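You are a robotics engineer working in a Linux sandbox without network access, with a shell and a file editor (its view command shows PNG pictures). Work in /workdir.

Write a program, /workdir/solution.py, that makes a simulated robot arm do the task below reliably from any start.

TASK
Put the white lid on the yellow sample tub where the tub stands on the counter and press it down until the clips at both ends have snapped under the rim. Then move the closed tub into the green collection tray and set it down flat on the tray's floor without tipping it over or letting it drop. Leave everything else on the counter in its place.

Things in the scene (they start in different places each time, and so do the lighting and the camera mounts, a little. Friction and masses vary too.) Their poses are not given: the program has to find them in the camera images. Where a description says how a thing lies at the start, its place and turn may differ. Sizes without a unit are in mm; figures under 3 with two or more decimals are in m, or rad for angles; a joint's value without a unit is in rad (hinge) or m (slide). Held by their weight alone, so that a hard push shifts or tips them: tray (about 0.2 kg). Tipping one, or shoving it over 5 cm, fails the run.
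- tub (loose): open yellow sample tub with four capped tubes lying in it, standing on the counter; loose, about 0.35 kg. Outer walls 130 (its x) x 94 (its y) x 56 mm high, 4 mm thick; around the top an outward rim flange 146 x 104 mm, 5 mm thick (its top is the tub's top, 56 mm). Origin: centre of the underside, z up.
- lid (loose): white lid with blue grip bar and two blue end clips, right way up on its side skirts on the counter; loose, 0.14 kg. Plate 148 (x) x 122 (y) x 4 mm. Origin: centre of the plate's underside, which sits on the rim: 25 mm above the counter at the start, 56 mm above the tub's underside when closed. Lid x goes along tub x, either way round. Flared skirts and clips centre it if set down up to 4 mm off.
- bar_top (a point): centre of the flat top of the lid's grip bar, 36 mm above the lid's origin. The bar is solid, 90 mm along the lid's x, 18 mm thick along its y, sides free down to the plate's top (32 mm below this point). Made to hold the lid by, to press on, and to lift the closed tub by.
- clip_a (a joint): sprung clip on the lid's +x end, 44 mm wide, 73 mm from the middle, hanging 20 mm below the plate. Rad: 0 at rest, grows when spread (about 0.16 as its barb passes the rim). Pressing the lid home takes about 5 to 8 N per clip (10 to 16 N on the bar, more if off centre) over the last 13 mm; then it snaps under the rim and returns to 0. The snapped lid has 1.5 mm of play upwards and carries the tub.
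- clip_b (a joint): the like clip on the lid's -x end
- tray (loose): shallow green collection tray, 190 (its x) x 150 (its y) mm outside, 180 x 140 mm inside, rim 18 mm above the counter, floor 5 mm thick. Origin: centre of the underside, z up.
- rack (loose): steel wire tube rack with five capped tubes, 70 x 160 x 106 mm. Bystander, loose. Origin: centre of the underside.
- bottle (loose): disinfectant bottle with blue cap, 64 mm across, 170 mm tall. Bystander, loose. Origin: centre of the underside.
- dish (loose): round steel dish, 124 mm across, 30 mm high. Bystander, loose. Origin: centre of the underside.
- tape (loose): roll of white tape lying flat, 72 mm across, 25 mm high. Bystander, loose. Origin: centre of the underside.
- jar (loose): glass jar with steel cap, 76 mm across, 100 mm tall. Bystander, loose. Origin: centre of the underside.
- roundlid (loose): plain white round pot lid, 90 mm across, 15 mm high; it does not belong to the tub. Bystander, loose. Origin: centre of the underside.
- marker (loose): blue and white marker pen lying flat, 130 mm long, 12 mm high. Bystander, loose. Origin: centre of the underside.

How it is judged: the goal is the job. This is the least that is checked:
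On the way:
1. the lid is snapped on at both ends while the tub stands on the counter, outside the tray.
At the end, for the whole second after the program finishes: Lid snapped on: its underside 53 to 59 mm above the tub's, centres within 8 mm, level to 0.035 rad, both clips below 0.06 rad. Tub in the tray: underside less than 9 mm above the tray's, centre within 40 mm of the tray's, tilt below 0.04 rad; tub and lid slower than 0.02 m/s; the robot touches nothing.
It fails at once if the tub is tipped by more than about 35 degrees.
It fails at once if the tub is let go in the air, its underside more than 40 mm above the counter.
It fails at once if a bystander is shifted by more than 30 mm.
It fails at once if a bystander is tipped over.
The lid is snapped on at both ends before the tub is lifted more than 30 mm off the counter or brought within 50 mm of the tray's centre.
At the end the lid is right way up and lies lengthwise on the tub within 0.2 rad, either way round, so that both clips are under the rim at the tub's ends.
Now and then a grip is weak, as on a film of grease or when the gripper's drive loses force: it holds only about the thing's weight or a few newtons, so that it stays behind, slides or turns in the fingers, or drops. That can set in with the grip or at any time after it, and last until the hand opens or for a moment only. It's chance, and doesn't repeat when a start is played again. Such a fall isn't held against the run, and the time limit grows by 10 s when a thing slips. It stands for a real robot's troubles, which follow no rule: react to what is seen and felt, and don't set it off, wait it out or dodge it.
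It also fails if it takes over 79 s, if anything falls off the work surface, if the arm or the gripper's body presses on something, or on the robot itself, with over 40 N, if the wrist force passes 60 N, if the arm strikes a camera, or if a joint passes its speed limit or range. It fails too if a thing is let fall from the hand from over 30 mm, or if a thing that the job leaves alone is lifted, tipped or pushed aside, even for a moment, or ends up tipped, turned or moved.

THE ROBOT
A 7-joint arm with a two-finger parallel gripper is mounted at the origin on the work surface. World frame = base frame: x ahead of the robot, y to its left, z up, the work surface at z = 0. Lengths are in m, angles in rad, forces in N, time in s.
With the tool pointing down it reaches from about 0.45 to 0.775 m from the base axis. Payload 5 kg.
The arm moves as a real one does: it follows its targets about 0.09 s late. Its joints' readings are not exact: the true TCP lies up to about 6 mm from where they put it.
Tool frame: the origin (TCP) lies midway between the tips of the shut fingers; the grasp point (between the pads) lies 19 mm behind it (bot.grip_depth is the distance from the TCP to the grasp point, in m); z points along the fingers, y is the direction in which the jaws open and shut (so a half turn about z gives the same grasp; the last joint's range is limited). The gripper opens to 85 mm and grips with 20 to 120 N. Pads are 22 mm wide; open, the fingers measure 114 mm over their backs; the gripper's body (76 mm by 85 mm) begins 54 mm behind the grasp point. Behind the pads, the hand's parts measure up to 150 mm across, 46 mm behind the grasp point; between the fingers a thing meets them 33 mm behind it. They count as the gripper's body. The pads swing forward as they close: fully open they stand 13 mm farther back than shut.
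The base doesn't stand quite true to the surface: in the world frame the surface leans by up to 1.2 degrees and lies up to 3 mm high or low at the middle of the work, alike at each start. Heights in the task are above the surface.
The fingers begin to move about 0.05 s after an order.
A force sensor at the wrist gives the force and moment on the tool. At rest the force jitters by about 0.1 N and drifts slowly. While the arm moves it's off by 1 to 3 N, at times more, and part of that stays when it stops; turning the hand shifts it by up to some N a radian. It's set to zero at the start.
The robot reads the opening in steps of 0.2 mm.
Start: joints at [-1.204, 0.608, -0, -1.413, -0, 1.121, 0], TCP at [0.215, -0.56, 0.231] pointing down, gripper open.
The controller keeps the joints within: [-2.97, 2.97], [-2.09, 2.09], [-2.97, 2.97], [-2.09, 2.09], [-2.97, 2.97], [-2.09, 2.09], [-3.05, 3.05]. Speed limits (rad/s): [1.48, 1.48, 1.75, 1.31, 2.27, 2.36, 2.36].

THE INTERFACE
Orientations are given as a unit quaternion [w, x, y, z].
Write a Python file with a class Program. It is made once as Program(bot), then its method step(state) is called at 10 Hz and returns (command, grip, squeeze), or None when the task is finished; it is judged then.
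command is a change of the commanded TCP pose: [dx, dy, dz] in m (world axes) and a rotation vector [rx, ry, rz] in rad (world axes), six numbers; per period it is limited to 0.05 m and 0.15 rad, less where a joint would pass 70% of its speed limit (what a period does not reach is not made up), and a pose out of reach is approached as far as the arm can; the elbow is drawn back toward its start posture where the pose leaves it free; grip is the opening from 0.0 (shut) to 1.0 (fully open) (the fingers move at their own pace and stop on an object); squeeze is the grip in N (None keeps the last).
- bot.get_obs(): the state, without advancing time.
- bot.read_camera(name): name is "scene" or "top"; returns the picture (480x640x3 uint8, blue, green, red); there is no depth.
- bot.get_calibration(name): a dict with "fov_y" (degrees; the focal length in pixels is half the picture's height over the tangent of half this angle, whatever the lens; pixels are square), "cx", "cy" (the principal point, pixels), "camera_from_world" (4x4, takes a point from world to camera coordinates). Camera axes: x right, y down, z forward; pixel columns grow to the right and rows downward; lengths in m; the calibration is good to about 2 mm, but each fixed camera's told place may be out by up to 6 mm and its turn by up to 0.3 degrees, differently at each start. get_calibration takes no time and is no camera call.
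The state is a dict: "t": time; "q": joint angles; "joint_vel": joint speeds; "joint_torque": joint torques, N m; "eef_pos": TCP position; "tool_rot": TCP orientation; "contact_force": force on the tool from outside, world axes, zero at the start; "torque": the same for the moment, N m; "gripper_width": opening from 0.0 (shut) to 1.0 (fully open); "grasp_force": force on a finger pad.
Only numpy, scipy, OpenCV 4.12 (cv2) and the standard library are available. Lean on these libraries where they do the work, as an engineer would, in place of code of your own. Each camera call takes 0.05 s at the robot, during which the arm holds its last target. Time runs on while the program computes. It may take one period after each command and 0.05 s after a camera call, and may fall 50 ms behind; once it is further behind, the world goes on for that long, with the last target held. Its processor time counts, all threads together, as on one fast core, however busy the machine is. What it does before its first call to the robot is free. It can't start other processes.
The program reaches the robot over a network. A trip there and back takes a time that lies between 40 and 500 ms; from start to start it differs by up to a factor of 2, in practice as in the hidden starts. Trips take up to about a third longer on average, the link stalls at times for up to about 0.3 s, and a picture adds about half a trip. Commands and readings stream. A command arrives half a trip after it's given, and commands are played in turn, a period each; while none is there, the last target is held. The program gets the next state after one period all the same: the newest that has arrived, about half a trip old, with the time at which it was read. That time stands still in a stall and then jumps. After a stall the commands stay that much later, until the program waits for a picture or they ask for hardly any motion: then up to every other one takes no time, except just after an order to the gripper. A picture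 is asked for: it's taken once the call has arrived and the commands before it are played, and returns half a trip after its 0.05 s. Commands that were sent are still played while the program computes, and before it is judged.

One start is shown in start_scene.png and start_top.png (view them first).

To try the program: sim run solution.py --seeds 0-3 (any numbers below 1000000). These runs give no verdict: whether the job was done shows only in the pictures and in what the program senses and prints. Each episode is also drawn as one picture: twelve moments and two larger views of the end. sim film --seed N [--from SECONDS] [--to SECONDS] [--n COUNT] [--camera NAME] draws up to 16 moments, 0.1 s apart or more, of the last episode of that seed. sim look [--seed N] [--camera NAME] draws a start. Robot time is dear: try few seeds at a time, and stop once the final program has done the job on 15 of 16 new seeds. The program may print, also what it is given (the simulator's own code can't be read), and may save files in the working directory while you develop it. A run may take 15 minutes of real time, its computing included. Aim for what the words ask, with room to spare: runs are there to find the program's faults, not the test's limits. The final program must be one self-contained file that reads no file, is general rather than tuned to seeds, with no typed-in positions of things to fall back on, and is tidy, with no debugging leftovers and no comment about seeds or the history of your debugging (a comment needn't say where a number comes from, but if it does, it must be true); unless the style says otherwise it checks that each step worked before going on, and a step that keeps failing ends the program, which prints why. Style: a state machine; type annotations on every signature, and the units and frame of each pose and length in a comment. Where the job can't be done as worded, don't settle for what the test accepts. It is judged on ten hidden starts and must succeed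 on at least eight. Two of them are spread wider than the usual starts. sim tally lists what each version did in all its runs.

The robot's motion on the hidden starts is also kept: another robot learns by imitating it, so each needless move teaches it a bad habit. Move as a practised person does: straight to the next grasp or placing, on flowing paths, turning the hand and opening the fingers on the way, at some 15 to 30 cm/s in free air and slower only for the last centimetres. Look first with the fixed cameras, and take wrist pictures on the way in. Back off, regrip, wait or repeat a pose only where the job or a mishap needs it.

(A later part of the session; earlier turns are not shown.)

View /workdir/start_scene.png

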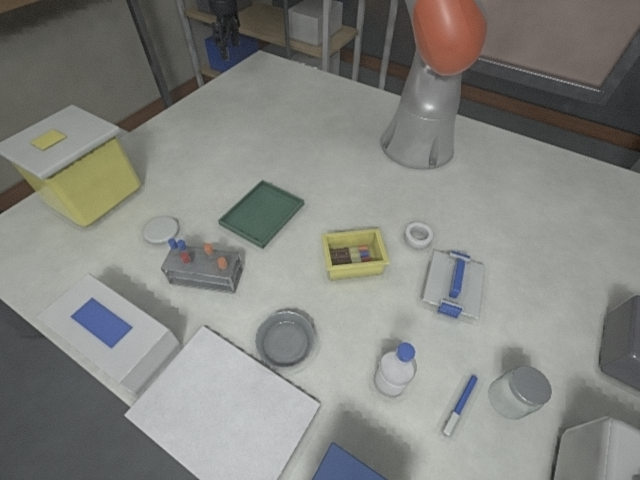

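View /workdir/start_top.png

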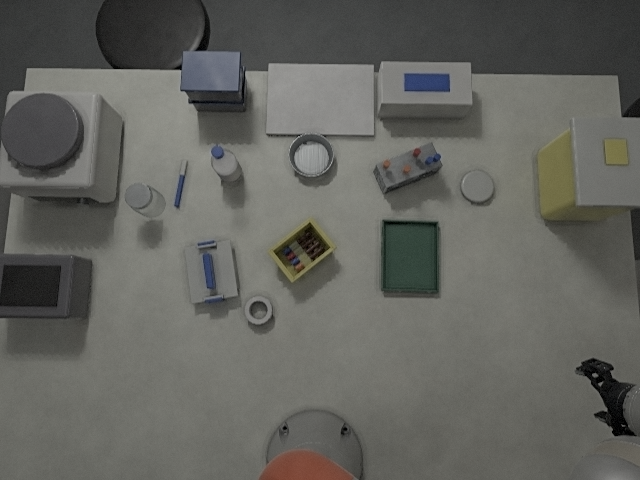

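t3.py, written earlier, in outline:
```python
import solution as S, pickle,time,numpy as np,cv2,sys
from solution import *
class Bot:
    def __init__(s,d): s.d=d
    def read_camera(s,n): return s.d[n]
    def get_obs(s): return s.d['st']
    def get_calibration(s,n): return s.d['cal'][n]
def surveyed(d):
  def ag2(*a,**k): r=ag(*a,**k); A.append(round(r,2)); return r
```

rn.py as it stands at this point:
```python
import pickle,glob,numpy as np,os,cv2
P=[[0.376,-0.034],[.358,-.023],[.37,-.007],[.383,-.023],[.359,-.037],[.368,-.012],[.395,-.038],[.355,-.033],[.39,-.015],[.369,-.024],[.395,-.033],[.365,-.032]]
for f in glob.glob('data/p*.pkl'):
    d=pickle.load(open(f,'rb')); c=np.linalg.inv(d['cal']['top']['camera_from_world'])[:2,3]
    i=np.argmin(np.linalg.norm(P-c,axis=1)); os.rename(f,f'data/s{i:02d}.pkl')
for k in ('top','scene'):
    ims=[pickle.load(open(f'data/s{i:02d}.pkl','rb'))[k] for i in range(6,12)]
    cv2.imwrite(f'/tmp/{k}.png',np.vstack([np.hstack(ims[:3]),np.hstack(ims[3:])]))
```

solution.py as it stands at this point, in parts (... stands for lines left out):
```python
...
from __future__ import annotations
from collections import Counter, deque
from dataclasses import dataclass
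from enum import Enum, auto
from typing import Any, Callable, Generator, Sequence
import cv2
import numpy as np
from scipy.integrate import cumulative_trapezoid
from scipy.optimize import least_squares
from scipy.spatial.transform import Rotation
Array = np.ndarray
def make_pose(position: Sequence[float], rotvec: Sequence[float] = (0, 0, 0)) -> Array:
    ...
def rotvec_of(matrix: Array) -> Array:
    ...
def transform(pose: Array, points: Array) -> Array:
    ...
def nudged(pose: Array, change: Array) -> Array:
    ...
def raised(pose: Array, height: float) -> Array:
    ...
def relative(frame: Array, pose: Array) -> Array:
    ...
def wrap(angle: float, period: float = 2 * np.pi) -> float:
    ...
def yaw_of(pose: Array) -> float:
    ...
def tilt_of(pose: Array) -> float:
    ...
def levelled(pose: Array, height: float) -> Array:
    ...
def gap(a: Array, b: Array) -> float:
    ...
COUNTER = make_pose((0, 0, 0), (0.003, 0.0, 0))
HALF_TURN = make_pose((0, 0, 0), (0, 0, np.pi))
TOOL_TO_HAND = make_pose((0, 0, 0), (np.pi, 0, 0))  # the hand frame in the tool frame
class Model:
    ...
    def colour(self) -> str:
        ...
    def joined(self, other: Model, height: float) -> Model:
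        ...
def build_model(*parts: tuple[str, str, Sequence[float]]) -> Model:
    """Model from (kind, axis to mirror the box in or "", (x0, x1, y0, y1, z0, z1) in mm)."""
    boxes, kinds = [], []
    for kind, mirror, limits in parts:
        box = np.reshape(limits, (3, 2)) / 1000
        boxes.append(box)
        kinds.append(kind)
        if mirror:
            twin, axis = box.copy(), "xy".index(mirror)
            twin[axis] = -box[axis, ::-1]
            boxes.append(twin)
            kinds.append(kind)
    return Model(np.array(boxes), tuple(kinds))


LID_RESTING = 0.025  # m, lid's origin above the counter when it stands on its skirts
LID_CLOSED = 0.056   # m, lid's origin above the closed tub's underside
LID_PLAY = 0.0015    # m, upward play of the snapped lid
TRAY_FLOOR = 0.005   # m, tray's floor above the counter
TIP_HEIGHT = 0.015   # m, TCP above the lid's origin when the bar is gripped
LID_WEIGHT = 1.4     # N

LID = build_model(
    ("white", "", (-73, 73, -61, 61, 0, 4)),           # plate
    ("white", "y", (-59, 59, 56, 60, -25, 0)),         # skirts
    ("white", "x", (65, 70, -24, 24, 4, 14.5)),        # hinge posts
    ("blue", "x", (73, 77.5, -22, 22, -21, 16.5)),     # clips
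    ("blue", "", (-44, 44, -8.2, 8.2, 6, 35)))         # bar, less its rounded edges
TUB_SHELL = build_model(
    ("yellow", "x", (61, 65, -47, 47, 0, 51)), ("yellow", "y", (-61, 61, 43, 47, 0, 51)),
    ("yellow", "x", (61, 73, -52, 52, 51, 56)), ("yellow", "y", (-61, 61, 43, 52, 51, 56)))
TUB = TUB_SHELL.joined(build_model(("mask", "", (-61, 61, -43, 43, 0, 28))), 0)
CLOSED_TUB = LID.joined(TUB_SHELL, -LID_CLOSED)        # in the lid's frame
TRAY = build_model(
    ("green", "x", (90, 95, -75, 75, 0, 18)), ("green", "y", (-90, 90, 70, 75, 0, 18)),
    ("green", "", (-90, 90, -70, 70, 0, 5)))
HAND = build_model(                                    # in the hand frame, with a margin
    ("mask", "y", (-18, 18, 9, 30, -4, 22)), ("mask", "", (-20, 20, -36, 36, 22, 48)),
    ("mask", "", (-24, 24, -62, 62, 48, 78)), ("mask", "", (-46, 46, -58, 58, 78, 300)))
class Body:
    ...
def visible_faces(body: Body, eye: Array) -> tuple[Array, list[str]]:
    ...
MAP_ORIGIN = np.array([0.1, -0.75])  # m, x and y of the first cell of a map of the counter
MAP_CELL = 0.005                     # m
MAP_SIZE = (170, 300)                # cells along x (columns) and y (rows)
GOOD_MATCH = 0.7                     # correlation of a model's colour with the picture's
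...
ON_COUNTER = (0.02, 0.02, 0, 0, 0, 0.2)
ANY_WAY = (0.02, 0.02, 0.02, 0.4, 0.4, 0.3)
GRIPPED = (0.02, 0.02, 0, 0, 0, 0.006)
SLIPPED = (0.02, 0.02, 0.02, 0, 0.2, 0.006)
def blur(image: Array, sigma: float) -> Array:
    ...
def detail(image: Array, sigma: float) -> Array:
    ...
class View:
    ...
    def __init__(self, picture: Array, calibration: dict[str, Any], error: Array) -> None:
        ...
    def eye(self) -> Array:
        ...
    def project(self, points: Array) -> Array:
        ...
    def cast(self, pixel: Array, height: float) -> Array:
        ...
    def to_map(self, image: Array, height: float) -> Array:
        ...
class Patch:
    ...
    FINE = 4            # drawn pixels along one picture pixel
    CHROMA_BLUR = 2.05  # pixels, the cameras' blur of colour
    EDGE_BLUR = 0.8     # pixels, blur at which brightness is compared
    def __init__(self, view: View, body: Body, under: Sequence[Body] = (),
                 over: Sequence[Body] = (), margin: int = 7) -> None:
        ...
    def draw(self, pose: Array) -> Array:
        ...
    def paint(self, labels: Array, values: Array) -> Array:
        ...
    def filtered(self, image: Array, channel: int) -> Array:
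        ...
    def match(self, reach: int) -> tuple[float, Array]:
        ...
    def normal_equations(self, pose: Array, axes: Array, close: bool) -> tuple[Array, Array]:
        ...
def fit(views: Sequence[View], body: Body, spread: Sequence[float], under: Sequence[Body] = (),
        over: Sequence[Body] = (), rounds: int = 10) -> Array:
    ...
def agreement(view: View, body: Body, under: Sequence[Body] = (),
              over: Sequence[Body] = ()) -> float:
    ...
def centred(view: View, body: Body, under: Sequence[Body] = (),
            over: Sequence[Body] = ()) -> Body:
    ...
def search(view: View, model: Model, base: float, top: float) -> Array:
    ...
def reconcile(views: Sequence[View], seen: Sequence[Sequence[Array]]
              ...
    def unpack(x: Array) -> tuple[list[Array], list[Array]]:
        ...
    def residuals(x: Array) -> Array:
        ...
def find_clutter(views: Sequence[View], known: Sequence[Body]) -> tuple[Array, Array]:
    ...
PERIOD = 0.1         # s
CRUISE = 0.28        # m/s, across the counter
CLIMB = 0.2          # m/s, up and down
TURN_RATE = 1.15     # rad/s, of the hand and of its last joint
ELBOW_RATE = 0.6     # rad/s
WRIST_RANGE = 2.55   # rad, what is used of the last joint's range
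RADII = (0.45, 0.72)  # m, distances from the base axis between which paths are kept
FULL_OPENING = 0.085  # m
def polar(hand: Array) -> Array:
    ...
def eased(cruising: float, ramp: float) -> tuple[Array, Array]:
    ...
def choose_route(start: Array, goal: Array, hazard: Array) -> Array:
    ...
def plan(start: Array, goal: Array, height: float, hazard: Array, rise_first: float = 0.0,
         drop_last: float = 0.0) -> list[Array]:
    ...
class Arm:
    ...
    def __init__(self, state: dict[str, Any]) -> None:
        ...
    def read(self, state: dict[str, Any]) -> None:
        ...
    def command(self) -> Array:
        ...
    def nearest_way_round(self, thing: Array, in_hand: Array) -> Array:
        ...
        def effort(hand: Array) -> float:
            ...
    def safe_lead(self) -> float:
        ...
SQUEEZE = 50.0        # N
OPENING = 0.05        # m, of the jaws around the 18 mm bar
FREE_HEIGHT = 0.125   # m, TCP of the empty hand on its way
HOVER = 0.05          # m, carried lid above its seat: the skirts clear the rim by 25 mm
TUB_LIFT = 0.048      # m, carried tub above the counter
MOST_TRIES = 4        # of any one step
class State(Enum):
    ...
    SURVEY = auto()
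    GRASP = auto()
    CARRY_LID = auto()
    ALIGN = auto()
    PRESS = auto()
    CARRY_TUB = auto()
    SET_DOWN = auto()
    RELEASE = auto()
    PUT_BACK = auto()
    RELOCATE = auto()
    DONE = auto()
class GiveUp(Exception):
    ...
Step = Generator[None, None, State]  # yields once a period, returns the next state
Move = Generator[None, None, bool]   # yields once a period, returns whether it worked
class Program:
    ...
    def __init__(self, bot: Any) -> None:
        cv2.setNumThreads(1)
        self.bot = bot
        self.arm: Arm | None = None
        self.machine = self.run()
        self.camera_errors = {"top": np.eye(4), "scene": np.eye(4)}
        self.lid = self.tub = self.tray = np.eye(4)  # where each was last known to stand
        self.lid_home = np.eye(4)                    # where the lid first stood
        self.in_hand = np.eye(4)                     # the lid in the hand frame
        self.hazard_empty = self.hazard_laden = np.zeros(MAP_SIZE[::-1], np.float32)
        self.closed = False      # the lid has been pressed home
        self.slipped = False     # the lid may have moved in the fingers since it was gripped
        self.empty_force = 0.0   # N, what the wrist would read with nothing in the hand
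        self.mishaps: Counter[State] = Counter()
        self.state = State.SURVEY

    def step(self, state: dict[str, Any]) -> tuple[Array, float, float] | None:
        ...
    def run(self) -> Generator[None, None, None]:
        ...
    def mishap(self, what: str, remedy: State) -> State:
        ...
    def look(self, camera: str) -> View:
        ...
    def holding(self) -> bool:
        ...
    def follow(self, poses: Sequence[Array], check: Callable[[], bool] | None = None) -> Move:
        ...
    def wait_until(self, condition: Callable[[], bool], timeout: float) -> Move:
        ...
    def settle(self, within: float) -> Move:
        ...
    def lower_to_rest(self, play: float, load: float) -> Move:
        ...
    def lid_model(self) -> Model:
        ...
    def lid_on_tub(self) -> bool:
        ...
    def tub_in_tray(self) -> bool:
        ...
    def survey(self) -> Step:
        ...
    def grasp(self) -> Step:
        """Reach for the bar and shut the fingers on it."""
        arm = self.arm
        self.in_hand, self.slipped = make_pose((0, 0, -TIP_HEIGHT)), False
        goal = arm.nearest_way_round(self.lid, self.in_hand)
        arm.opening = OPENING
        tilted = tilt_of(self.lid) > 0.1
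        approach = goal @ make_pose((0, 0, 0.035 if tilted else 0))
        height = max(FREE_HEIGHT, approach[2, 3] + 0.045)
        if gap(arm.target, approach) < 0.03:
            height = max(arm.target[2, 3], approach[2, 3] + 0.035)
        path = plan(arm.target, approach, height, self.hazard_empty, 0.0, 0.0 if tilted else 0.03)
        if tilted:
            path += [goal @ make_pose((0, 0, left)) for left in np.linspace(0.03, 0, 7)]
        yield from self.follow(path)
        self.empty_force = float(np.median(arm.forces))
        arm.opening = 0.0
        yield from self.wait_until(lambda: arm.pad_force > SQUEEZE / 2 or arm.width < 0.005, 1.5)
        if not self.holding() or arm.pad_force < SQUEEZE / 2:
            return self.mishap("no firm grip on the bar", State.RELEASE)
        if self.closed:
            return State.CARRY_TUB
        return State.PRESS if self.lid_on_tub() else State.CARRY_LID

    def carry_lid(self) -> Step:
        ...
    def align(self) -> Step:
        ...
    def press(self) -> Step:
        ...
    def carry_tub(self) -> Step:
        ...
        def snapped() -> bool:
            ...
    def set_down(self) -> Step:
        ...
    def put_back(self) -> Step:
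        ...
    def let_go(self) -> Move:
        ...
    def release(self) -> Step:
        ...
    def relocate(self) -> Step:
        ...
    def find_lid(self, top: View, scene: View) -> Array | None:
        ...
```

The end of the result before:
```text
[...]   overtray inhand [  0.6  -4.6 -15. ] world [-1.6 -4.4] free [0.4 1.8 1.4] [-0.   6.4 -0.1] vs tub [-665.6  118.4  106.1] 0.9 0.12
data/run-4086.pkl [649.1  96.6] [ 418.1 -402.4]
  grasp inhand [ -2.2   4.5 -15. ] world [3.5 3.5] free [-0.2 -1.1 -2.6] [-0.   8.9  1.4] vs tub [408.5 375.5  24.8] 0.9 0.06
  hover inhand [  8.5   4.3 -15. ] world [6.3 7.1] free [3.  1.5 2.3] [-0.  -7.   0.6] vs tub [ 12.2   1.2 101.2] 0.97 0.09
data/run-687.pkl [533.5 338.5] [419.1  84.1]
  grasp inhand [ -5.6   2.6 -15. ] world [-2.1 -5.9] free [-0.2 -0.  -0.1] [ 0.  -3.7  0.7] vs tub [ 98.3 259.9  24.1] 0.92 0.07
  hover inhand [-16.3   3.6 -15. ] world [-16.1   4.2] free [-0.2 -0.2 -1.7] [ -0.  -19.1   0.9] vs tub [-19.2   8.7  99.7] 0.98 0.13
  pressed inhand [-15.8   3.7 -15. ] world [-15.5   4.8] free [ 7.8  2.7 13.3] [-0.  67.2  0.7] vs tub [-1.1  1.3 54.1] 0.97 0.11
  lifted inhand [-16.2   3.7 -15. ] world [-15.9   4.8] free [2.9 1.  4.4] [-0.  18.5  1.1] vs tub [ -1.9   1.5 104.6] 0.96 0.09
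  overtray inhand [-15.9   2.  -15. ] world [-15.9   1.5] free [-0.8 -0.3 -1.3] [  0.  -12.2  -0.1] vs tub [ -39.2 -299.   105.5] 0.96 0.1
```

```bash
cd /workdir; cat > t6.py <<'E'
from t3 import *
import glob
# stereo residuals over all recorded starts with a shared counter pose
D=[]; rc=S.reconcile
def rc2(v,seen):
    D.append([(vv.lens,vv.from_counter@np.linalg.inv(S.COUNTER),[ (vv.project(transform(ps[i],M)),ps[0]) for ps in seen]) for i,vv in enumerate(v)]); return rc(v,seen)
M=np.array([[.05,0,.03],[-.05,0,.03]]); S.reconcile=rc2
for f in sorted(glob.glob('data/s*.pkl')): surveyed(pickle.load(open(f,'rb')))
def one(d,g):
    C=make_pose((.5,0,g[0]/1e3),(g[1]/1e3,g[2]/1e3,0))@make_pose((-.5,0,0))
    def r(x):
        o=[x[:12]]
        for i,(K,T,obs) in enumerate(d):
            e=x[6*i:6*i+6]*([.003]*3+[.0025]*3); TT=relative(make_pose(e[:3],e[3:]),T)@C
            for j,(px,p0) in enumerate(obs):
                a=x[12+3*j:15+3*j]/100; p=raised(p0,g[3]/1e3*(j==0)+g[4]/1e3*(j==2))@make_pose((a[0],a[1],0),(0,0,a[2])); q=transform(TT@p,M)@K.T
                o.append((q[:,:2]/q[:,2:]-px).ravel()/.15)
        return np.concatenate(o)
    return least_squares(r,np.zeros(21),method='lm').fun
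np.set_printoptions(precision=2)
s=least_squares(lambda g:np.concatenate([one(d,g) for d in D]),np.ones(5),diff_step=.1,max_nfev=4)
print(len(D),'z,rx,ry(mrad),lid dz,tray dz',s.x,np.sqrt(np.diag(np.linalg.inv(s.jac.T@s.jac))),s.cost*2/len(D))
E
OPENBLAS_NUM_THREADS=1 python3 t6.py
```

```text
12 z,rx,ry(mrad),lid dz,tray dz [ 0.23  5.22  9.42 -2.22 -3.4 ] [0.98 1.02 1.56 0.32 0.34] 30.32154297020344
```

```bash
cd /workdir; sed -i 's/^COUNTER = .*/COUNTER = make_pose((0, 0, 0.0047), (0.0052, 0.0094, 0))/' solution.py
cat > t7.py <<'E'
from t3 import *
import glob,sys
exec(open('t6.py').read().split('for f in sorted')[0].split('import glob')[1])
exec('def one'+open('t6.py').read().split('def one')[1].split('np.set_print')[0])
FL=(("yellow", "x", (61, 73, -52, 52, 51, 56)), ("yellow", "y", (-61, 61, 43, 52, 51, 56)))
def walls(*z): return sum(((("yellow", "x", (61, 65, -47, 47, a, b)), ("yellow", "y", (-61, 61, 43, 47, a, b))) for a,b in zip(z,z[1:])),())
V={'base':S.TUB,
 'bands':build_model(*FL,*walls(0,8,40,51),("mask","",(-61,61,-43,43,0,28))),
 'masklow':build_model(*FL,*walls(25,51),("mask","",(-68,68,-50,50,0,25))),
 'masklow40':build_model(*FL,*walls(38,51),("mask","",(-66,66,-48,48,0,38))),
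 'in15':build_model(*FL,*walls(0,51),("mask","",(-61,61,-43,43,0,15))),
 'in40':build_model(*FL,*walls(0,51),("mask","",(-61,61,-43,43,0,42)))}
k=sys.argv[1]; S.TUB=V[k]
for f in sorted(glob.glob('data/s*.pkl')): surveyed(pickle.load(open(f,'rb')))
np.set_printoptions(precision=2)
s=least_squares(lambda g:np.concatenate([one(d,g) for d in D]),np.ones(5),diff_step=.1,max_nfev=4)
print(k,len(D),s.x,s.cost*2/len(D))
ims=[]
for i in (0,2,4,7,8,9):
    d=pickle.load(open(f'data/s{i:02d}.pkl','rb')); P=surveyed(d); n='scene';m=S.TUB
    v=View(d[n],d['cal'][n],P.camera_errors[n]); p=fit([v],Body(m,P.tub),ON_COUNTER)
    c=np.int32(v.project(raised(p,.03)[:3,3]))-[40,38]; Z=8
    im=cv2.resize(d[n][c[1]:c[1]+76,c[0]:c[0]+80],None,fx=Z,fy=Z,interpolation=cv2.INTER_CUBIC)
    for x,y,z in((73,52,56),(61,43,56),(65,47,0)):
        q=np.array([[x,y,z],[x,-y,z],[-x,-y,z],[-x,y,z]])/1e3
        cv2.polylines(im,[np.int32((v.project(transform(p,q))-c+.5)*Z)],True,(0,0,255),1)
    ims.append(im)
cv2.imwrite(f'/tmp/{k}.png',np.vstack([np.hstack(ims[j:j+3]) for j in(0,3)]))
E
for k in base bands masklow masklow40 in15 in40; do OPENBLAS_NUM_THREADS=1 python3 t7.py $k & done; wait
```

View /tmp/base.png

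```text
masklow40 12 [ 0.42  5.82 13.37 -0.88 -2.73] 25.522254128874312
in40 12 [ 1.31  5.33 12.51 -2.22 -3.73] 23.374266313631384
masklow 12 [ 0.26  5.76 13.57 -0.71 -2.54] 25.327533200392185
base 12 [ 1.09  5.42 12.75 -1.96 -3.49] 22.559515641886353
in15 12 [ 1.11  5.41 12.76 -1.97 -3.48] 22.399065661036413
bands 12 [ 0.32  5.43 13.62 -0.95 -2.56] 23.45639728991714
```

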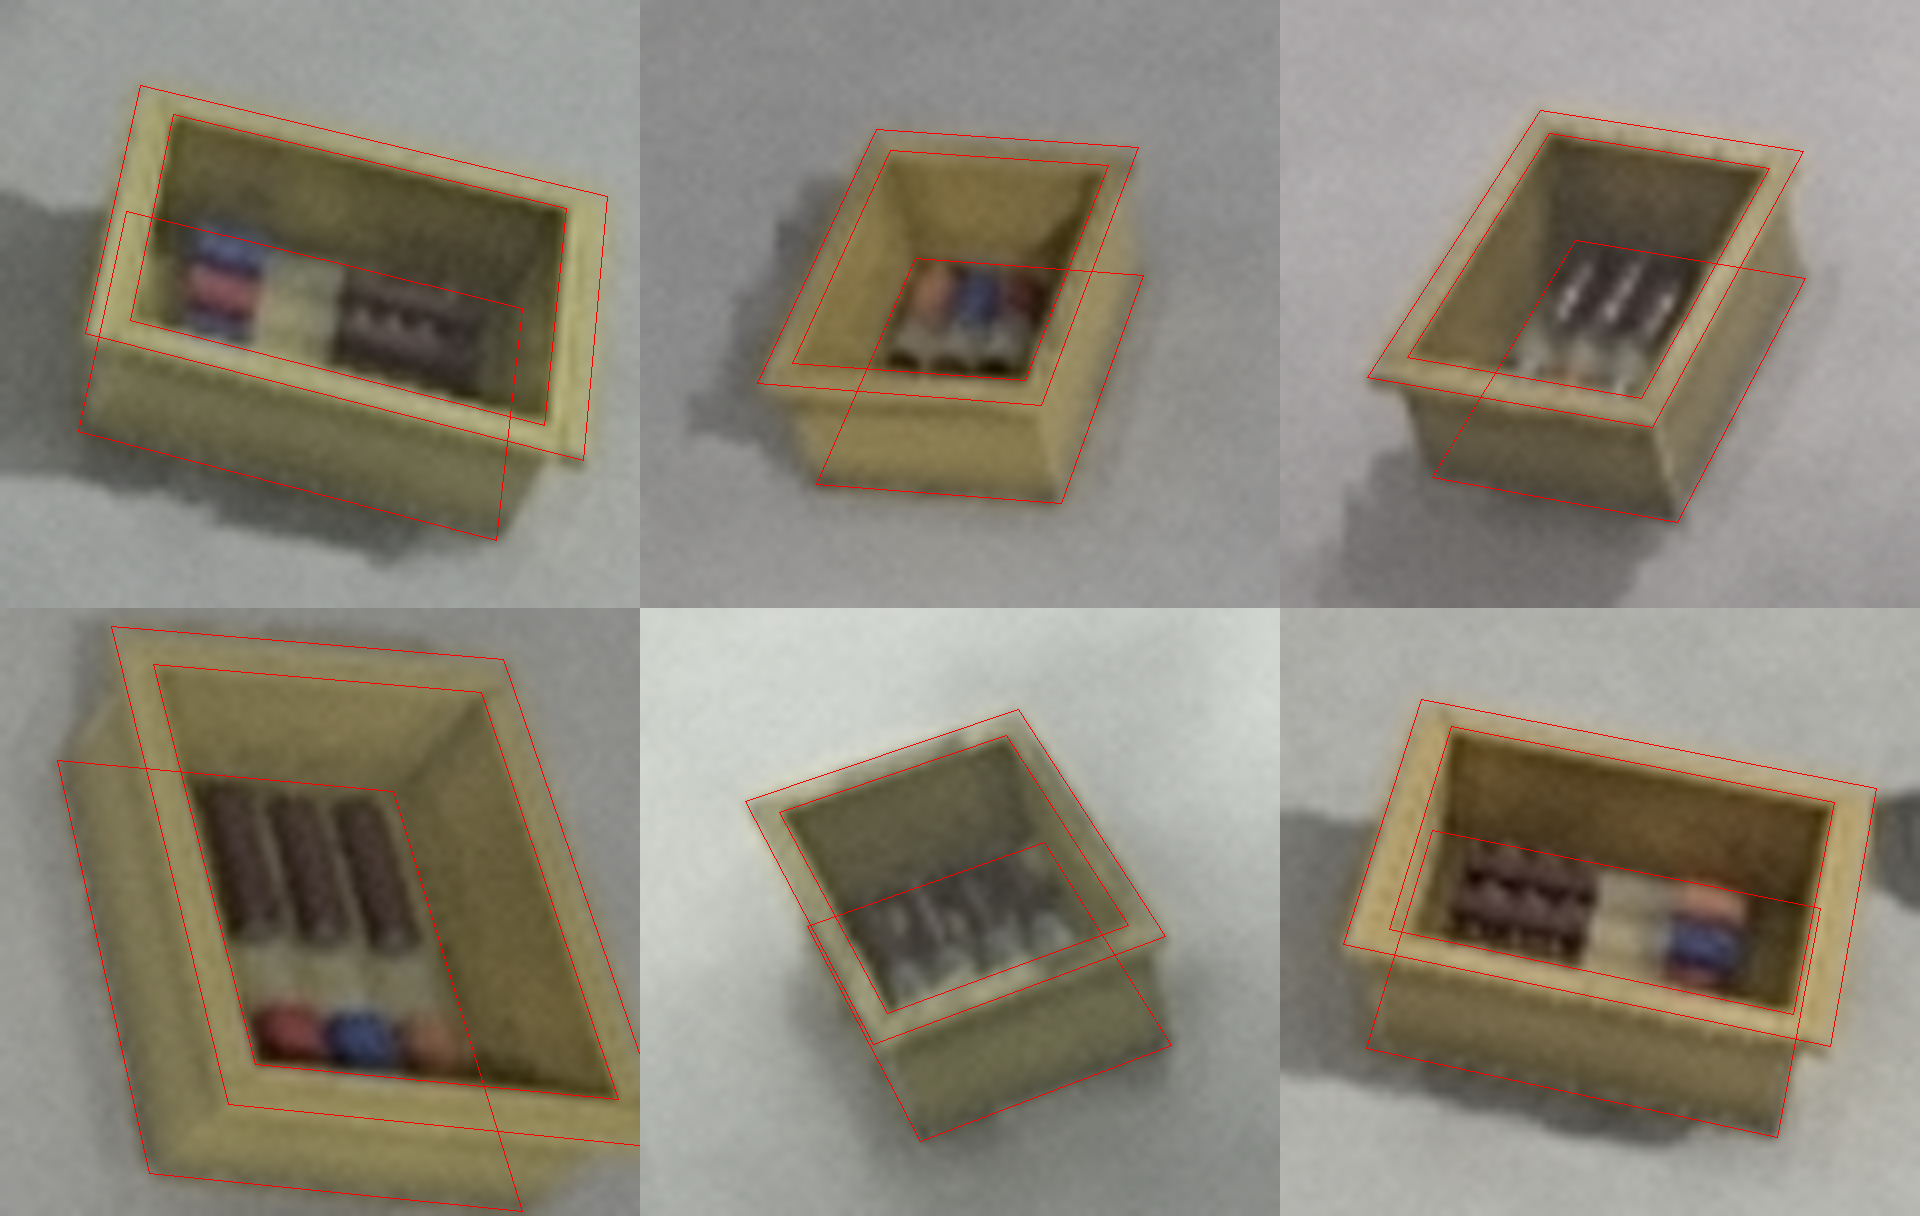

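```bash
cd /workdir; python3 - <<'E'
s=open('solution.py').read()
a=s.index("TUB_SHELL = ");b=s.index("TUB = TUB_SHELL")
s=s[:a]+'''TUB_SHELL = build_model(                               # rim; walls, in bands of like shading
    ("yellow", "x", (61, 73, -52, 52, 51, 56)), ("yellow", "y", (-61, 61, 43, 52, 51, 56)),
    *[wall for band in ((0, 8), (8, 40), (40, 51)) for wall in (
        ("yellow", "x", (61, 65, -47, 47, *band)), ("yellow", "y", (-61, 61, 43, 47, *band)))])
'''+s[b:]
s=s.replace("make_pose((0, 0, 0.0047), (0.0052, 0.0094, 0))","make_pose((0, 0, 0.0065), (0.0055, 0.012, 0))")
open('solution.py','w').write(s)
E
cat > tail.py <<'E'

import pickle as _pk
_Base=Program
class _Bot:
    def __init__(s,b,P): s.b=b;s.P=P
    def __getattr__(s,n): return getattr(s.b,n)
    def read_camera(s,n):
        im=s.b.read_camera(n); s.P.w(('pic',s.P.state.name,n,im,s.b.get_calibration(n),s.b.get_obs(),s.P.vars())); return im
class Program(_Base):
    def __init__(s,bot):
        super().__init__(_Bot(bot,s)); s.id='%05d'%abs(bot.get_calibration('top')['camera_from_world'][0][3]*1e6%1e5)
        s.f=open('data/log%s.pkl'%s.id,'wb'); s.last=None; s.line='log '+s.id; print(s.line)
    def vars(s): return {k:getattr(s,k) for k in('lid','tub','tray','in_hand','camera_errors','closed','slipped','empty_force')}
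    def w(s,x): s.f.write(_pk.dumps(x)); s.f.flush()
    def step(s,st):
        r=super().step(st)
        s.w(('st',s.state.name,st,s.arm.target,s.arm.pose,s.arm.opening,s.vars()))
        if s.state!=s.last: s.line+=' %s@%.1f'%(s.state.name,st['t']); s.last=s.state
        if r is None: print(s.line)
        return r
E
cat > go.sh <<'E'
#!/bin/bash
cat solution.py tail.py $2 > dev.py; sim run dev.py --seeds $1 | grep -v "drawn, picture" | sed 's/(forces smoothed.*limit)//'
E
chmod +x go.sh
cat > lg.py <<'E'
import pickle,numpy as np,sys
def load(i):
    out=[];f=open(i if '/' in i else f'data/log{i}.pkl','rb')
    while True:
        try:out.append(pickle.load(f))
        except EOFError:return out
if __name__=='__main__':
    np.set_printoptions(precision=1,suppress=True,linewidth=220,floatmode='fixed')
    a,b=float(sys.argv[2]),float(sys.argv[3])
    for r in load(sys.argv[1]):
        if r[0]=='st' and a<=r[2]['t']<=b:
            _,n,s,tg,p,o,v=r
            print(f"{n:9} {s['t']:.2f} z{tg[2,3]*1e3:.1f} {p[2,3]*1e3:.1f}",p[:2,3]*1e3,s['contact_force'],s['torque']*10,f"w{s['gripper_width']*85:.1f} g{s['grasp_force']:.1f}")
E
./go.sh 0-3
```

```text
seed 0: ran (19.27 s, 0.47 s of it while the program computed)
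  peaks : {'wrist_N': 33.14, 'joint_speed': 0.45}
  printed:
    log 70945
    Done: the closed tub stands in the tray.
    log 70945 GRASP@0.0 CARRY_LID@4.5 PRESS@7.2 CARRY_TUB@12.2 SET_DOWN@16.0 RELEASE@16.6 DONE@17.7
seed 1: ran (20.19 s, 0.45 s of it while the program computed)
  peaks : {'wrist_N': 32.19, 'joint_speed': 0.45}
  printed:
    log 93121
    Done: the closed tub stands in the tray.
    log 93121 GRASP@0.0 CARRY_LID@5.9 PRESS@8.7 CARRY_TUB@14.2 SET_DOWN@16.4 RELEASE@17.4 DONE@18.5
seed 2: ran (20.22 s, 0.33 s of it while the program computed)
  peaks : {'wrist_N': 32.17, 'joint_speed': 0.46}
  printed:
    log 59134
    Done: the closed tub stands in the tray.
    log 59134 GRASP@0.0 CARRY_LID@5.1 PRESS@8.4 CARRY_TUB@12.8 SET_DOWN@16.6 RELEASE@17.5 DONE@18.6
seed 3: ran (18.87 s, 0.35 s of it while the program computed)
  peaks : {'wrist_N': 34.25, 'joint_speed': 0.36}
  printed:
    log 80995
    Done: the closed tub stands in the tray.
    log 80995 GRASP@0.0 CARRY_LID@4.7 PRESS@6.8 CARRY_TUB@11.4 SET_DOWN@14.9 RELEASE@16.2 DONE@17.3
4 run
```

```bash
cd /workdir; python3 lg.py 93121 4.8 20; ls -t pics | head -4
```

```text
GRASP     4.88 z58.7 107.0 [533.0 335.2] [0.3 1.3 1.6] [ 0.5 -0.1 -0.2] w50.0 g0.0
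GRASP     4.97 z47.4 91.9 [532.7 337.7] [-0.3  0.2  1.1] [ 0.2 -0.2 -0.1] w50.0 g0.0
GRASP     5.08 z41.6 75.1 [532.6 338.2] [-0.6  0.4 -0.3] [-0.0 -0.0 -0.0] w50.0 g0.0
GRASP     5.17 z40.0 59.6 [532.5 338.1] [-0.3 -0.4 -0.9] [-0.1 -0.3 -0.1] w50.0 g0.0
GRASP     5.28 z40.0 48.4 [532.4 338.1] [ 0.4 -0.2 -1.4] [-0.1 -0.1  0.1] w50.0 g0.0
GRASP     5.38 z40.0 42.3 [532.4 338.1] [-0.3 -0.2 -1.5] [-0.1 -0.2  0.0] w50.0 g0.0
GRASP     5.47 z40.0 40.3 [532.5 338.1] [-0.3 -0.0 -0.4] [ 0.0 -0.3 -0.0] w50.0 g0.0
GRASP     5.58 z40.0 40.0 [532.5 338.1] [-0.1 -0.1  0.0] [-0.1 -0.1  0.1] w47.5 g0.0
GRASP     5.67 z40.0 40.0 [532.5 338.1] [-0.0  0.2  0.2] [-0.1 -0.1 -0.0] w33.1 g0.0
GRASP     5.78 z40.0 40.0 [532.6 338.1] [-0.6  0.0  0.4] [-0.0 -0.8  0.1] w18.2 g0.3
CARRY_LID 5.88 z40.7 40.1 [532.6 338.2] [-0.8 -0.5  3.5] [-0.5 -1.1  0.0] w17.1 g49.5
CARRY_LID 5.97 z45.3 40.1 [532.6 338.2] [-0.8 -0.2  3.6] [-0.4 -1.0 -0.1] w17.1 g49.5
CARRY_LID 6.08 z55.8 40.2 [532.6 338.2] [ 0.2 -0.2  1.1] [-0.1 -2.3 -0.1] w17.1 g49.2
CARRY_LID 6.17 z71.6 41.2 [532.4 338.1] [-0.6 -0.0 -2.3] [ 0.1 -0.0 -0.1] w17.1 g48.8
CARRY_LID 6.28 z89.4 46.0 [532.4 338.0] [-0.3  0.1 -2.8] [ 0.1 -0.0 -0.1] w17.1 g48.8
CARRY_LID 6.38 z105.2 56.3 [532.4 338.0] [-0.8  0.5 -3.0] [ 0.0 -0.1 -0.2] w17.1 g48.8
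CARRY_LID 6.47 z115.7 71.5 [532.5 337.9] [ 0.8 -0.1 -2.7] [ 0.2 -0.0 -0.1] w17.1 g48.9
CARRY_LID 6.58 z120.3 88.7 [532.3 337.3] [-0.6  1.1 -0.6] [ 0.4 -0.3 -0.0] w17.1 g48.9
CARRY_LID 6.67 z121.0 104.0 [531.6 334.3] [-0.2  0.5 -0.3] [ 0.6 -0.4  0.1] w17.1 g48.9
CARRY_LID 6.78 z121.0 114.6 [530.1 327.8] [-0.0  1.7 -0.2] [ 0.6 -0.4  0.0] w17.1 g48.9
CARRY_LID 6.88 z121.0 119.6 [527.3 316.9] [ 0.8  1.2 -0.3] [ 0.5 -0.2 -0.2] w17.1 g48.9
CARRY_LID 6.97 z121.0 120.8 [523.1 302.1] [-0.5  1.6 -0.8] [ 0.4 -0.4 -0.1] w17.1 g48.8
CARRY_LID 7.08 z121.0 120.9 [517.7 284.6] [ 0.2  1.1 -0.5] [ 0.3 -0.3 -0.1] w17.1 g48.8
CARRY_LID 7.17 z121.0 121.0 [511.4 265.9] [-0.5  0.8 -1.6] [ 0.1 -0.3  0.0] w17.1 g48.8
CARRY_LID 7.28 z121.0 121.0 [504.6 247.5] [ 0.6 -0.8 -1.9] [-0.2 -0.3  0.0] w17.1 g48.8
CARRY_LID 7.38 z121.0 121.0 [497.5 229.6] [-0.4 -0.0 -1.2] [-0.2 -0.1  0.2] w17.1 g48.8
CARRY_LID 7.47 z121.0 121.0 [490.2 212.4] [ 0.5  0.2 -0.0] [-0.1 -0.1  0.0] w17.1 g48.8
CARRY_LID 7.57 z121.0 121.0 [483.4 197.1] [-0.4  0.0 -1.6] [ 0.0 -0.1  0.2] w17.1 g48.8
CARRY_LID 7.67 z121.0 121.0 [475.1 179.8] [ 0.5 -0.8 -1.4] [-0.2 -0.1  0.2] w17.1 g48.8
CARRY_LID 7.78 z121.0 121.0 [467.4 164.4] [ 0.3 -0.1 -0.7] [-0.2 -0.1 -0.0] w17.1 g48.8
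CARRY_LID 7.88 z121.0 121.0 [459.6 149.6] [ 0.4  0.9 -1.7] [-0.1 -0.1  0.1] w17.1 g48.8
CARRY_LID 7.97 z121.0 121.0 [451.7 135.3] [ 0.7  1.1 -0.8] [-0.1 -0.2  0.1] w17.1 g48.8
CARRY_LID 8.07 z121.0 121.0 [443.7 121.7] [-0.5  1.3 -1.0] [-0.2  0.1  0.3] w17.1 g48.8
CARRY_LID 8.18 z121.0 121.0 [436.1 109.4] [ 0.0  0.2 -1.0] [-0.5 -0.1  0.0] w17.1 g48.8
CARRY_LID 8.28 z121.0 121.0 [429.4  99.3] [-0.6  0.0 -1.2] [-0.6  0.2  0.2] w17.1 g48.8
CARRY_LID 8.38 z121.0 121.0 [424.3  91.9] [-0.2  0.2 -0.4] [-0.4  0.0  0.2] w17.1 g48.8
CARRY_LID 8.47 z121.0 121.0 [421.0  87.1] [ 0.2  0.4 -1.8] [-0.7  0.0  0.4] w17.1 g48.8
CARRY_LID 8.57 z121.0 121.0 [419.3  84.8] [ 0.3  0.3 -1.6] [-0.4 -0.1  0.2] w17.1 g48.8
PRESS     8.68 z118.5 121.0 [418.6  84.0] [ 0.1  0.6 -1.5] [-0.3 -0.1  0.3] w17.1 g48.8
PRESS     9.13 z113.5 121.0 [418.6  84.0] [ 0.2  0.9 -1.5] [ 0.1 -0.2  0.1] w17.1 g48.8
PRESS     9.23 z109.4 120.6 [418.6  83.9] [ 0.5  1.2 -0.6] [ 0.1 -0.0  0.2] w17.1 g48.8
PRESS     9.33 z106.1 118.1 [418.6  83.4] [ 0.3  1.1 -0.4] [-0.0  0.0  0.2] w17.1 g48.8
PRESS     9.43 z103.5 113.7 [418.5  82.4] [ 0.5  0.9 -1.3] [ 0.2 -0.2  0.2] w17.1 g48.8
PRESS     9.53 z101.4 109.6 [418.4  81.0] [-0.1  0.9 -1.6] [-0.3 -0.4 -0.1] w17.1 g48.8
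PRESS     9.63 z99.7 106.3 [418.4  79.9] [ 0.2  0.7 -1.5] [-0.2 -0.3 -0.0] w17.1 g48.8
PRESS     9.73 z98.1 103.6 [418.4  79.5] [ 0.4  0.8 -1.0] [-0.2  0.0  0.3] w17.1 g48.8
PRESS     9.83 z96.5 101.5 [418.4  79.4] [ 0.3  0.7 -1.3] [-0.1 -0.1  0.1] w17.1 g48.8
PRESS     9.93 z94.9 99.7 [418.4  79.4] [ 0.4  1.0 -1.5] [ 0.1 -0.1  0.1] w17.1 g48.8
PRESS     10.03 z93.3 98.1 [418.4  79.4] [ 0.5  0.7 -1.4] [-0.2 -0.1  0.1] w17.1 g48.8
PRESS     10.13 z91.7 96.5 [418.4  79.4] [ 0.4  0.6 -1.0] [-0.1 -0.1  0.0] w17.1 g48.8
PRESS     10.23 z90.1 94.9 [418.4  79.4] [ 0.4  0.6 -1.0] [ 0.1 -0.1 -0.0] w17.1 g48.8
PRESS     10.33 z88.5 93.3 [418.4  79.4] [ 0.5  0.7 -1.5] [ 0.1 -0.2 -0.0] w17.1 g48.8
PRESS     10.43 z86.9 91.7 [418.4  79.4] [ 0.5  0.9 -0.6] [-0.1 -0.2  0.1] w17.1 g48.8
PRESS     10.53 z85.3 90.1 [418.4  79.4] [ 0.5  0.9 -1.5] [ 0.0 -0.3  0.4] w17.1 g48.8
PRESS     10.63 z83.7 88.5 [418.4  79.4] [ 0.5  0.8 -1.6] [ 0.0 -0.2  0.1] w17.1 g48.8
PRESS     10.73 z82.1 86.9 [418.3  79.4] [-0.1  0.7 -0.8] [0.1 1.5 0.2] w17.1 g48.9
PRESS     10.83 z80.5 85.3 [418.3  79.4] [-0.4  1.0 -0.7] [0.0 2.3 0.0] w17.1 g48.9
PRESS     10.93 z78.9 83.7 [418.3  79.4] [-0.8  0.8 -0.2] [ 0.0  3.5 -0.0] w17.1 g48.9
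PRESS     11.03 z77.3 82.1 [418.2  79.4] [-1.0  1.1  0.5] [-0.2  4.6  0.1] w17.1 g49.0
PRESS     11.13 z75.7 80.5 [418.2  79.4] [-1.4  0.9  0.8] [-0.0  5.6  0.2] w17.1 g49.1
PRESS     11.22 z74.1 79.1 [418.3  79.4] [-0.9  0.5  2.6] [-0.0  3.5 -0.0] w17.1 g49.3
PRESS     11.33 z73.8 77.4 [418.3  79.4] [-0.7  1.0  3.3] [ 0.1  4.5 -0.1] w17.1 g49.4
PRESS     11.43 z73.8 75.8 [418.3  79.4] [-2.3  0.7 -1.3] [0.1 4.4 0.3] w17.1 g49.0
PRESS     11.53 z73.8 74.3 [418.3  79.4] [-0.5  0.4  0.4] [0.1 2.6 0.1] w17.1 g49.0
PRESS     11.63 z73.3 73.8 [418.3  79.4] [-0.7  0.9  0.6] [ 0.5  2.6 -0.0] w17.1 g49.0
PRESS     11.73 z73.3 73.8 [418.3  79.4] [-0.7  0.8  0.2] [ 0.2  2.6 -0.1] w17.1 g49.0
PRESS     11.83 z73.2 73.7 [418.3  79.4] [-0.7  0.7  0.8] [0.3 3.0 0.0] w17.1 g49.0
PRESS     11.93 z72.9 73.4 [418.3  79.4] [-0.5  0.7  0.5] [ 0.7  2.7 -0.0] w17.1 g49.0
PRESS     12.03 z72.7 73.2 [418.3  79.4] [-0.3  0.4  0.6] [ 0.0  2.8 -0.1] w17.1 g49.0
PRESS     12.13 z72.6 73.1 [418.3  79.4] [-0.8  0.4  0.7] [ 0.2  2.8 -0.3] w17.1 g49.0
PRESS     12.23 z72.3 72.9 [418.3  79.4] [-0.8  0.8  0.5] [ 0.2  2.7 -0.2] w17.1 g49.0
PRESS     12.33 z72.2 72.7 [418.3  79.4] [-0.6  0.5  0.7] [ 0.1  2.7 -0.0] w17.1 g49.0
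PRESS     12.43 z72.1 72.6 [418.3  79.4] [-0.8  0.4  0.9] [ 0.3  2.7 -0.1] w17.1 g49.0
PRESS     12.53 z71.8 72.3 [418.3  79.4] [-0.8  0.7  0.8] [ 0.2  2.5 -0.1] w17.1 g49.0
PRESS     12.63 z71.7 72.2 [418.3  79.4] [-0.9  0.9  1.4] [ 0.1  2.6 -0.1] w17.1 g49.0
PRESS     12.73 z71.5 72.0 [418.3  79.4] [-1.0  0.8  1.3] [ 0.3  2.7 -0.0] w17.1 g49.0
PRESS     12.83 z71.3 71.8 [418.2  79.4] [-1.4  0.7 -1.3] [-0.2  4.2  0.1] w17.1 g48.8
PRESS     12.93 z71.1 71.6 [418.3  79.4] [ 0.2  0.9 -0.8] [-0.3  0.5  0.3] w17.1 g48.8
PRESS     13.03 z71.0 71.5 [418.4  79.4] [ 0.3  0.8 -0.1] [-0.1  0.4  0.3] w17.1 g48.9
PRESS     13.13 z70.8 71.3 [418.4  79.4] [0.2 0.6 0.1] [-0.1  0.3  0.0] w17.1 g48.9
PRESS     13.23 z70.6 71.1 [418.4  79.4] [ 0.1  0.7 -0.1] [-0.2  0.1  0.2] w17.1 g48.9
PRESS     13.33 z70.4 70.9 [418.4  79.4] [ 0.8  0.8 -1.1] [-0.3 -1.9  0.1] w17.1 g48.8
PRESS     13.43 z70.2 70.8 [418.4  79.4] [ 0.9  0.9 -0.8] [-0.3 -1.7  0.3] w17.1 g48.8
PRESS     13.53 z70.1 70.6 [418.4  79.4] [ 1.0  0.9 -0.5] [-0.1 -1.6  0.1] w17.1 g48.8
PRESS     13.63 z69.9 70.4 [418.4  79.4] [ 0.9  0.5 -1.1] [ 0.1 -1.6  0.1] w17.1 g48.8
PRESS     13.73 z69.7 70.2 [418.4  79.4] [ 0.5  1.1 -0.1] [-0.2 -1.2 -0.1] w17.1 g49.0
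PRESS     13.83 z69.6 70.1 [418.4  79.4] [0.0 1.2 1.2] [-0.6 -0.3  0.1] w17.1 g49.2
PRESS     13.93 z69.4 69.9 [418.4  79.4] [-0.6  1.7  2.7] [-0.9 -0.3 -0.1] w17.1 g49.4
PRESS     14.03 z69.3 69.8 [418.4  79.5] [-1.1  2.5  6.1] [-1.0  0.4  0.1] w17.1 g49.9
PRESS     14.13 z69.2 69.7 [418.4  79.4] [-3.3  2.0 15.3] [-2.4  4.4 -0.1] w17.1 g51.0
CARRY_TUB 14.23 z70.1 69.7 [418.5  79.4] [-4.9  1.6 23.9] [-3.0  8.2  0.0] w17.1 g52.2
CARRY_TUB 14.33 z75.5 69.6 [418.5  79.5] [-6.6  1.0 30.8] [-3.4 11.8 -0.1] w17.1 g53.2
CARRY_TUB 14.43 z86.8 69.7 [418.4  79.5] [-4.4  1.7 16.1] [-2.6  6.9  0.0] w17.1 g51.5
CARRY_TUB 14.53 z100.7 70.8 [418.4  79.4] [ 1.1  0.9 -2.9] [-0.1 -1.9  0.2] w17.1 g48.8
CARRY_TUB 14.63 z112.2 76.2 [418.1  79.3] [ 0.1  1.1 -7.2] [0.1 0.5 0.1] w17.1 g49.3
CARRY_TUB 14.73 z118.1 86.9 [418.3  78.9] [-0.4  1.4 -6.4] [ 0.3  0.2 -0.0] w17.1 g49.3
CARRY_TUB 14.83 z119.2 99.9 [419.0  76.4] [ 0.2  2.3 -5.1] [1.2 0.3 0.2] w17.1 g49.3
CARRY_TUB 14.93 z119.2 111.0 [420.7  69.8] [-0.2  2.3 -4.1] [1.4 0.3 0.2] w17.1 g49.4
CARRY_TUB 15.03 z119.2 117.1 [423.2  57.7] [ 0.3  2.0 -4.1] [1.6 0.3 0.2] w17.1 g49.4
CARRY_TUB 15.13 z119.2 118.9 [426.3  39.6] [ 0.3  2.1 -5.3] [ 1.5 -0.0  0.1] w17.1 g49.4
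CARRY_TUB 15.23 z119.2 119.1 [429.1  16.4] [ 0.0  2.2 -6.0] [ 0.9 -0.0  0.2] w17.1 g49.4
CARRY_TUB 15.33 z119.2 119.1 [430.7 -10.2] [ 0.8  0.7 -6.0] [ 0.2 -0.4  0.3] w17.1 g49.4
CARRY_TUB 15.43 z119.2 119.1 [430.7 -38.1] [ 0.3  0.3 -4.5] [ 0.1 -0.2  0.0] w17.1 g49.4
CARRY_TUB 15.53 z119.2 119.1 [428.9 -66.0] [ 0.4  1.4 -5.6] [-0.2 -0.4  0.3] w17.1 g49.4
CARRY_TUB 15.63 z119.2 119.1 [425.3 -93.8] [ 0.4  0.5 -6.0] [-0.0 -0.4  0.2] w17.1 g49.7
CARRY_TUB 15.73 z118.1 119.1 [ 419.9 -121.2] [ 0.8  1.7 -6.6] [-0.1 -0.5  0.2] w17.1 g49.7
CARRY_TUB 15.83 z112.5 119.1 [ 412.9 -147.7] [ 0.6 -0.3 -5.9] [-0.7 -0.2  0.2] w17.1 g49.7
CARRY_TUB 15.93 z102.1 118.9 [ 405.1 -171.7] [ 0.3 -0.4 -4.6] [-1.4  0.0  0.2] w17.1 g49.8
CARRY_TUB 16.02 z90.7 117.6 [ 398.2 -189.8] [-0.6 -0.8 -4.2] [-1.9  0.4  0.2] w17.1 g49.8
CARRY_TUB 16.13 z82.9 111.7 [ 391.6 -205.1] [-1.3 -1.1 -4.6] [-1.6  0.4  0.4] w17.1 g49.8
CARRY_TUB 16.23 z80.3 102.0 [ 387.6 -213.5] [-0.5  0.0 -5.3] [-1.3  0.6 -0.1] w17.1 g49.8
CARRY_TUB 16.33 z80.2 91.3 [ 385.6 -217.2] [-0.1 -0.1 -6.1] [-0.9  0.7  0.2] w17.1 g49.8
SET_DOWN  16.43 z80.2 83.8 [ 385.0 -218.2] [ 0.2  0.7 -6.8] [-0.4  0.3  0.2] w17.1 g49.8
SET_DOWN  16.53 z79.4 80.6 [ 385.0 -218.3] [ 0.1  1.4 -6.5] [ 0.0 -0.0  0.3] w17.1 g49.8
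SET_DOWN  16.63 z78.6 80.1 [ 385.0 -218.4] [ 0.3  1.0 -5.6] [-0.1  0.0  0.0] w17.1 g49.8
SET_DOWN  16.73 z78.6 79.9 [ 385.1 -218.4] [ 0.2  1.0 -4.9] [-0.2  0.1 -0.0] w17.1 g49.8
SET_DOWN  16.83 z77.8 79.3 [ 385.1 -218.4] [ 0.2  1.0 -5.9] [-0.1 -0.0  0.2] w17.1 g49.8
SET_DOWN  16.93 z77.0 78.6 [ 385.1 -218.4] [ 0.3  1.0 -5.8] [-0.0 -0.0  0.3] w17.1 g49.8
SET_DOWN  17.03 z76.6 78.3 [ 385.1 -218.4] [ 0.4  0.7 -5.1] [-0.2 -0.0  0.1] w17.1 g49.8
SET_DOWN  17.13 z75.9 77.7 [ 385.1 -218.4] [-0.1  1.1 -5.3] [-0.2  0.0  0.2] w17.1 g49.8
SET_DOWN  17.23 z75.9 77.0 [ 385.1 -218.4] [ 0.0  1.0 -3.1] [-0.3 -0.7  0.2] w17.1 g50.0
SET_DOWN  17.33 z75.9 76.5 [ 385.1 -218.4] [-0.3  1.0 -3.1] [-0.2 -0.8  0.1] w17.1 g50.1
RELEASE   17.43 z75.9 76.0 [ 385.2 -218.4] [ 0.3  1.0 -1.3] [-0.1 -0.1  0.2] w17.1 g50.3
RELEASE   17.53 z75.9 75.9 [ 385.2 -218.4] [ 0.5  0.9 -1.2] [-0.1 -0.2  0.1] w17.1 g50.3
RELEASE   17.62 z76.7 75.9 [ 385.2 -218.5] [-0.0  1.2  0.0] [ 0.1 -0.1 -0.0] w18.4 g0.0
RELEASE   17.73 z81.7 75.9 [ 385.2 -218.5] [0.4 0.9 0.2] [ 0.2 -0.0  0.1] w34.1 g0.0
RELEASE   17.83 z92.7 76.0 [ 385.2 -218.5] [0.2 1.2 0.0] [ 0.0 -0.1  0.2] w48.6 g0.0
RELEASE   17.93 z107.9 77.3 [ 385.1 -218.4] [ 0.2  1.6 -0.7] [-0.2 -0.1  0.3] w50.0 g0.0
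RELEASE   18.03 z123.3 82.5 [ 385.1 -218.4] [ 0.3  1.3 -1.4] [ 0.3 -0.1  0.1] w50.0 g0.0
RELEASE   18.13 z134.6 93.1 [ 385.1 -218.4] [ 0.3  1.4 -1.1] [ 0.2 -0.2  0.1] w50.0 g0.0
RELEASE   18.23 z140.0 106.4 [ 385.2 -218.5] [-0.1  0.6  0.3] [-0.0 -0.1  0.2] w50.0 g0.0
RELEASE   18.33 z140.9 122.4 [ 385.3 -218.5] [1.1 1.0 0.6] [-0.0 -0.1  0.1] w50.0 g0.0
RELEASE   18.43 z140.9 133.5 [ 385.4 -218.6] [0.3 0.7 1.2] [-0.0 -0.2  0.2] w50.0 g0.0
DONE      18.53 z140.9 140.9 [ 385.2 -218.5] [0.2 0.8 1.5] [-0.0 -0.2  0.2] w50.0 g0.0
film_21_3.png
film_21_2.png
film_21_1.png
film_21_0.png
```

View /workdir/pics/film_21_1.png

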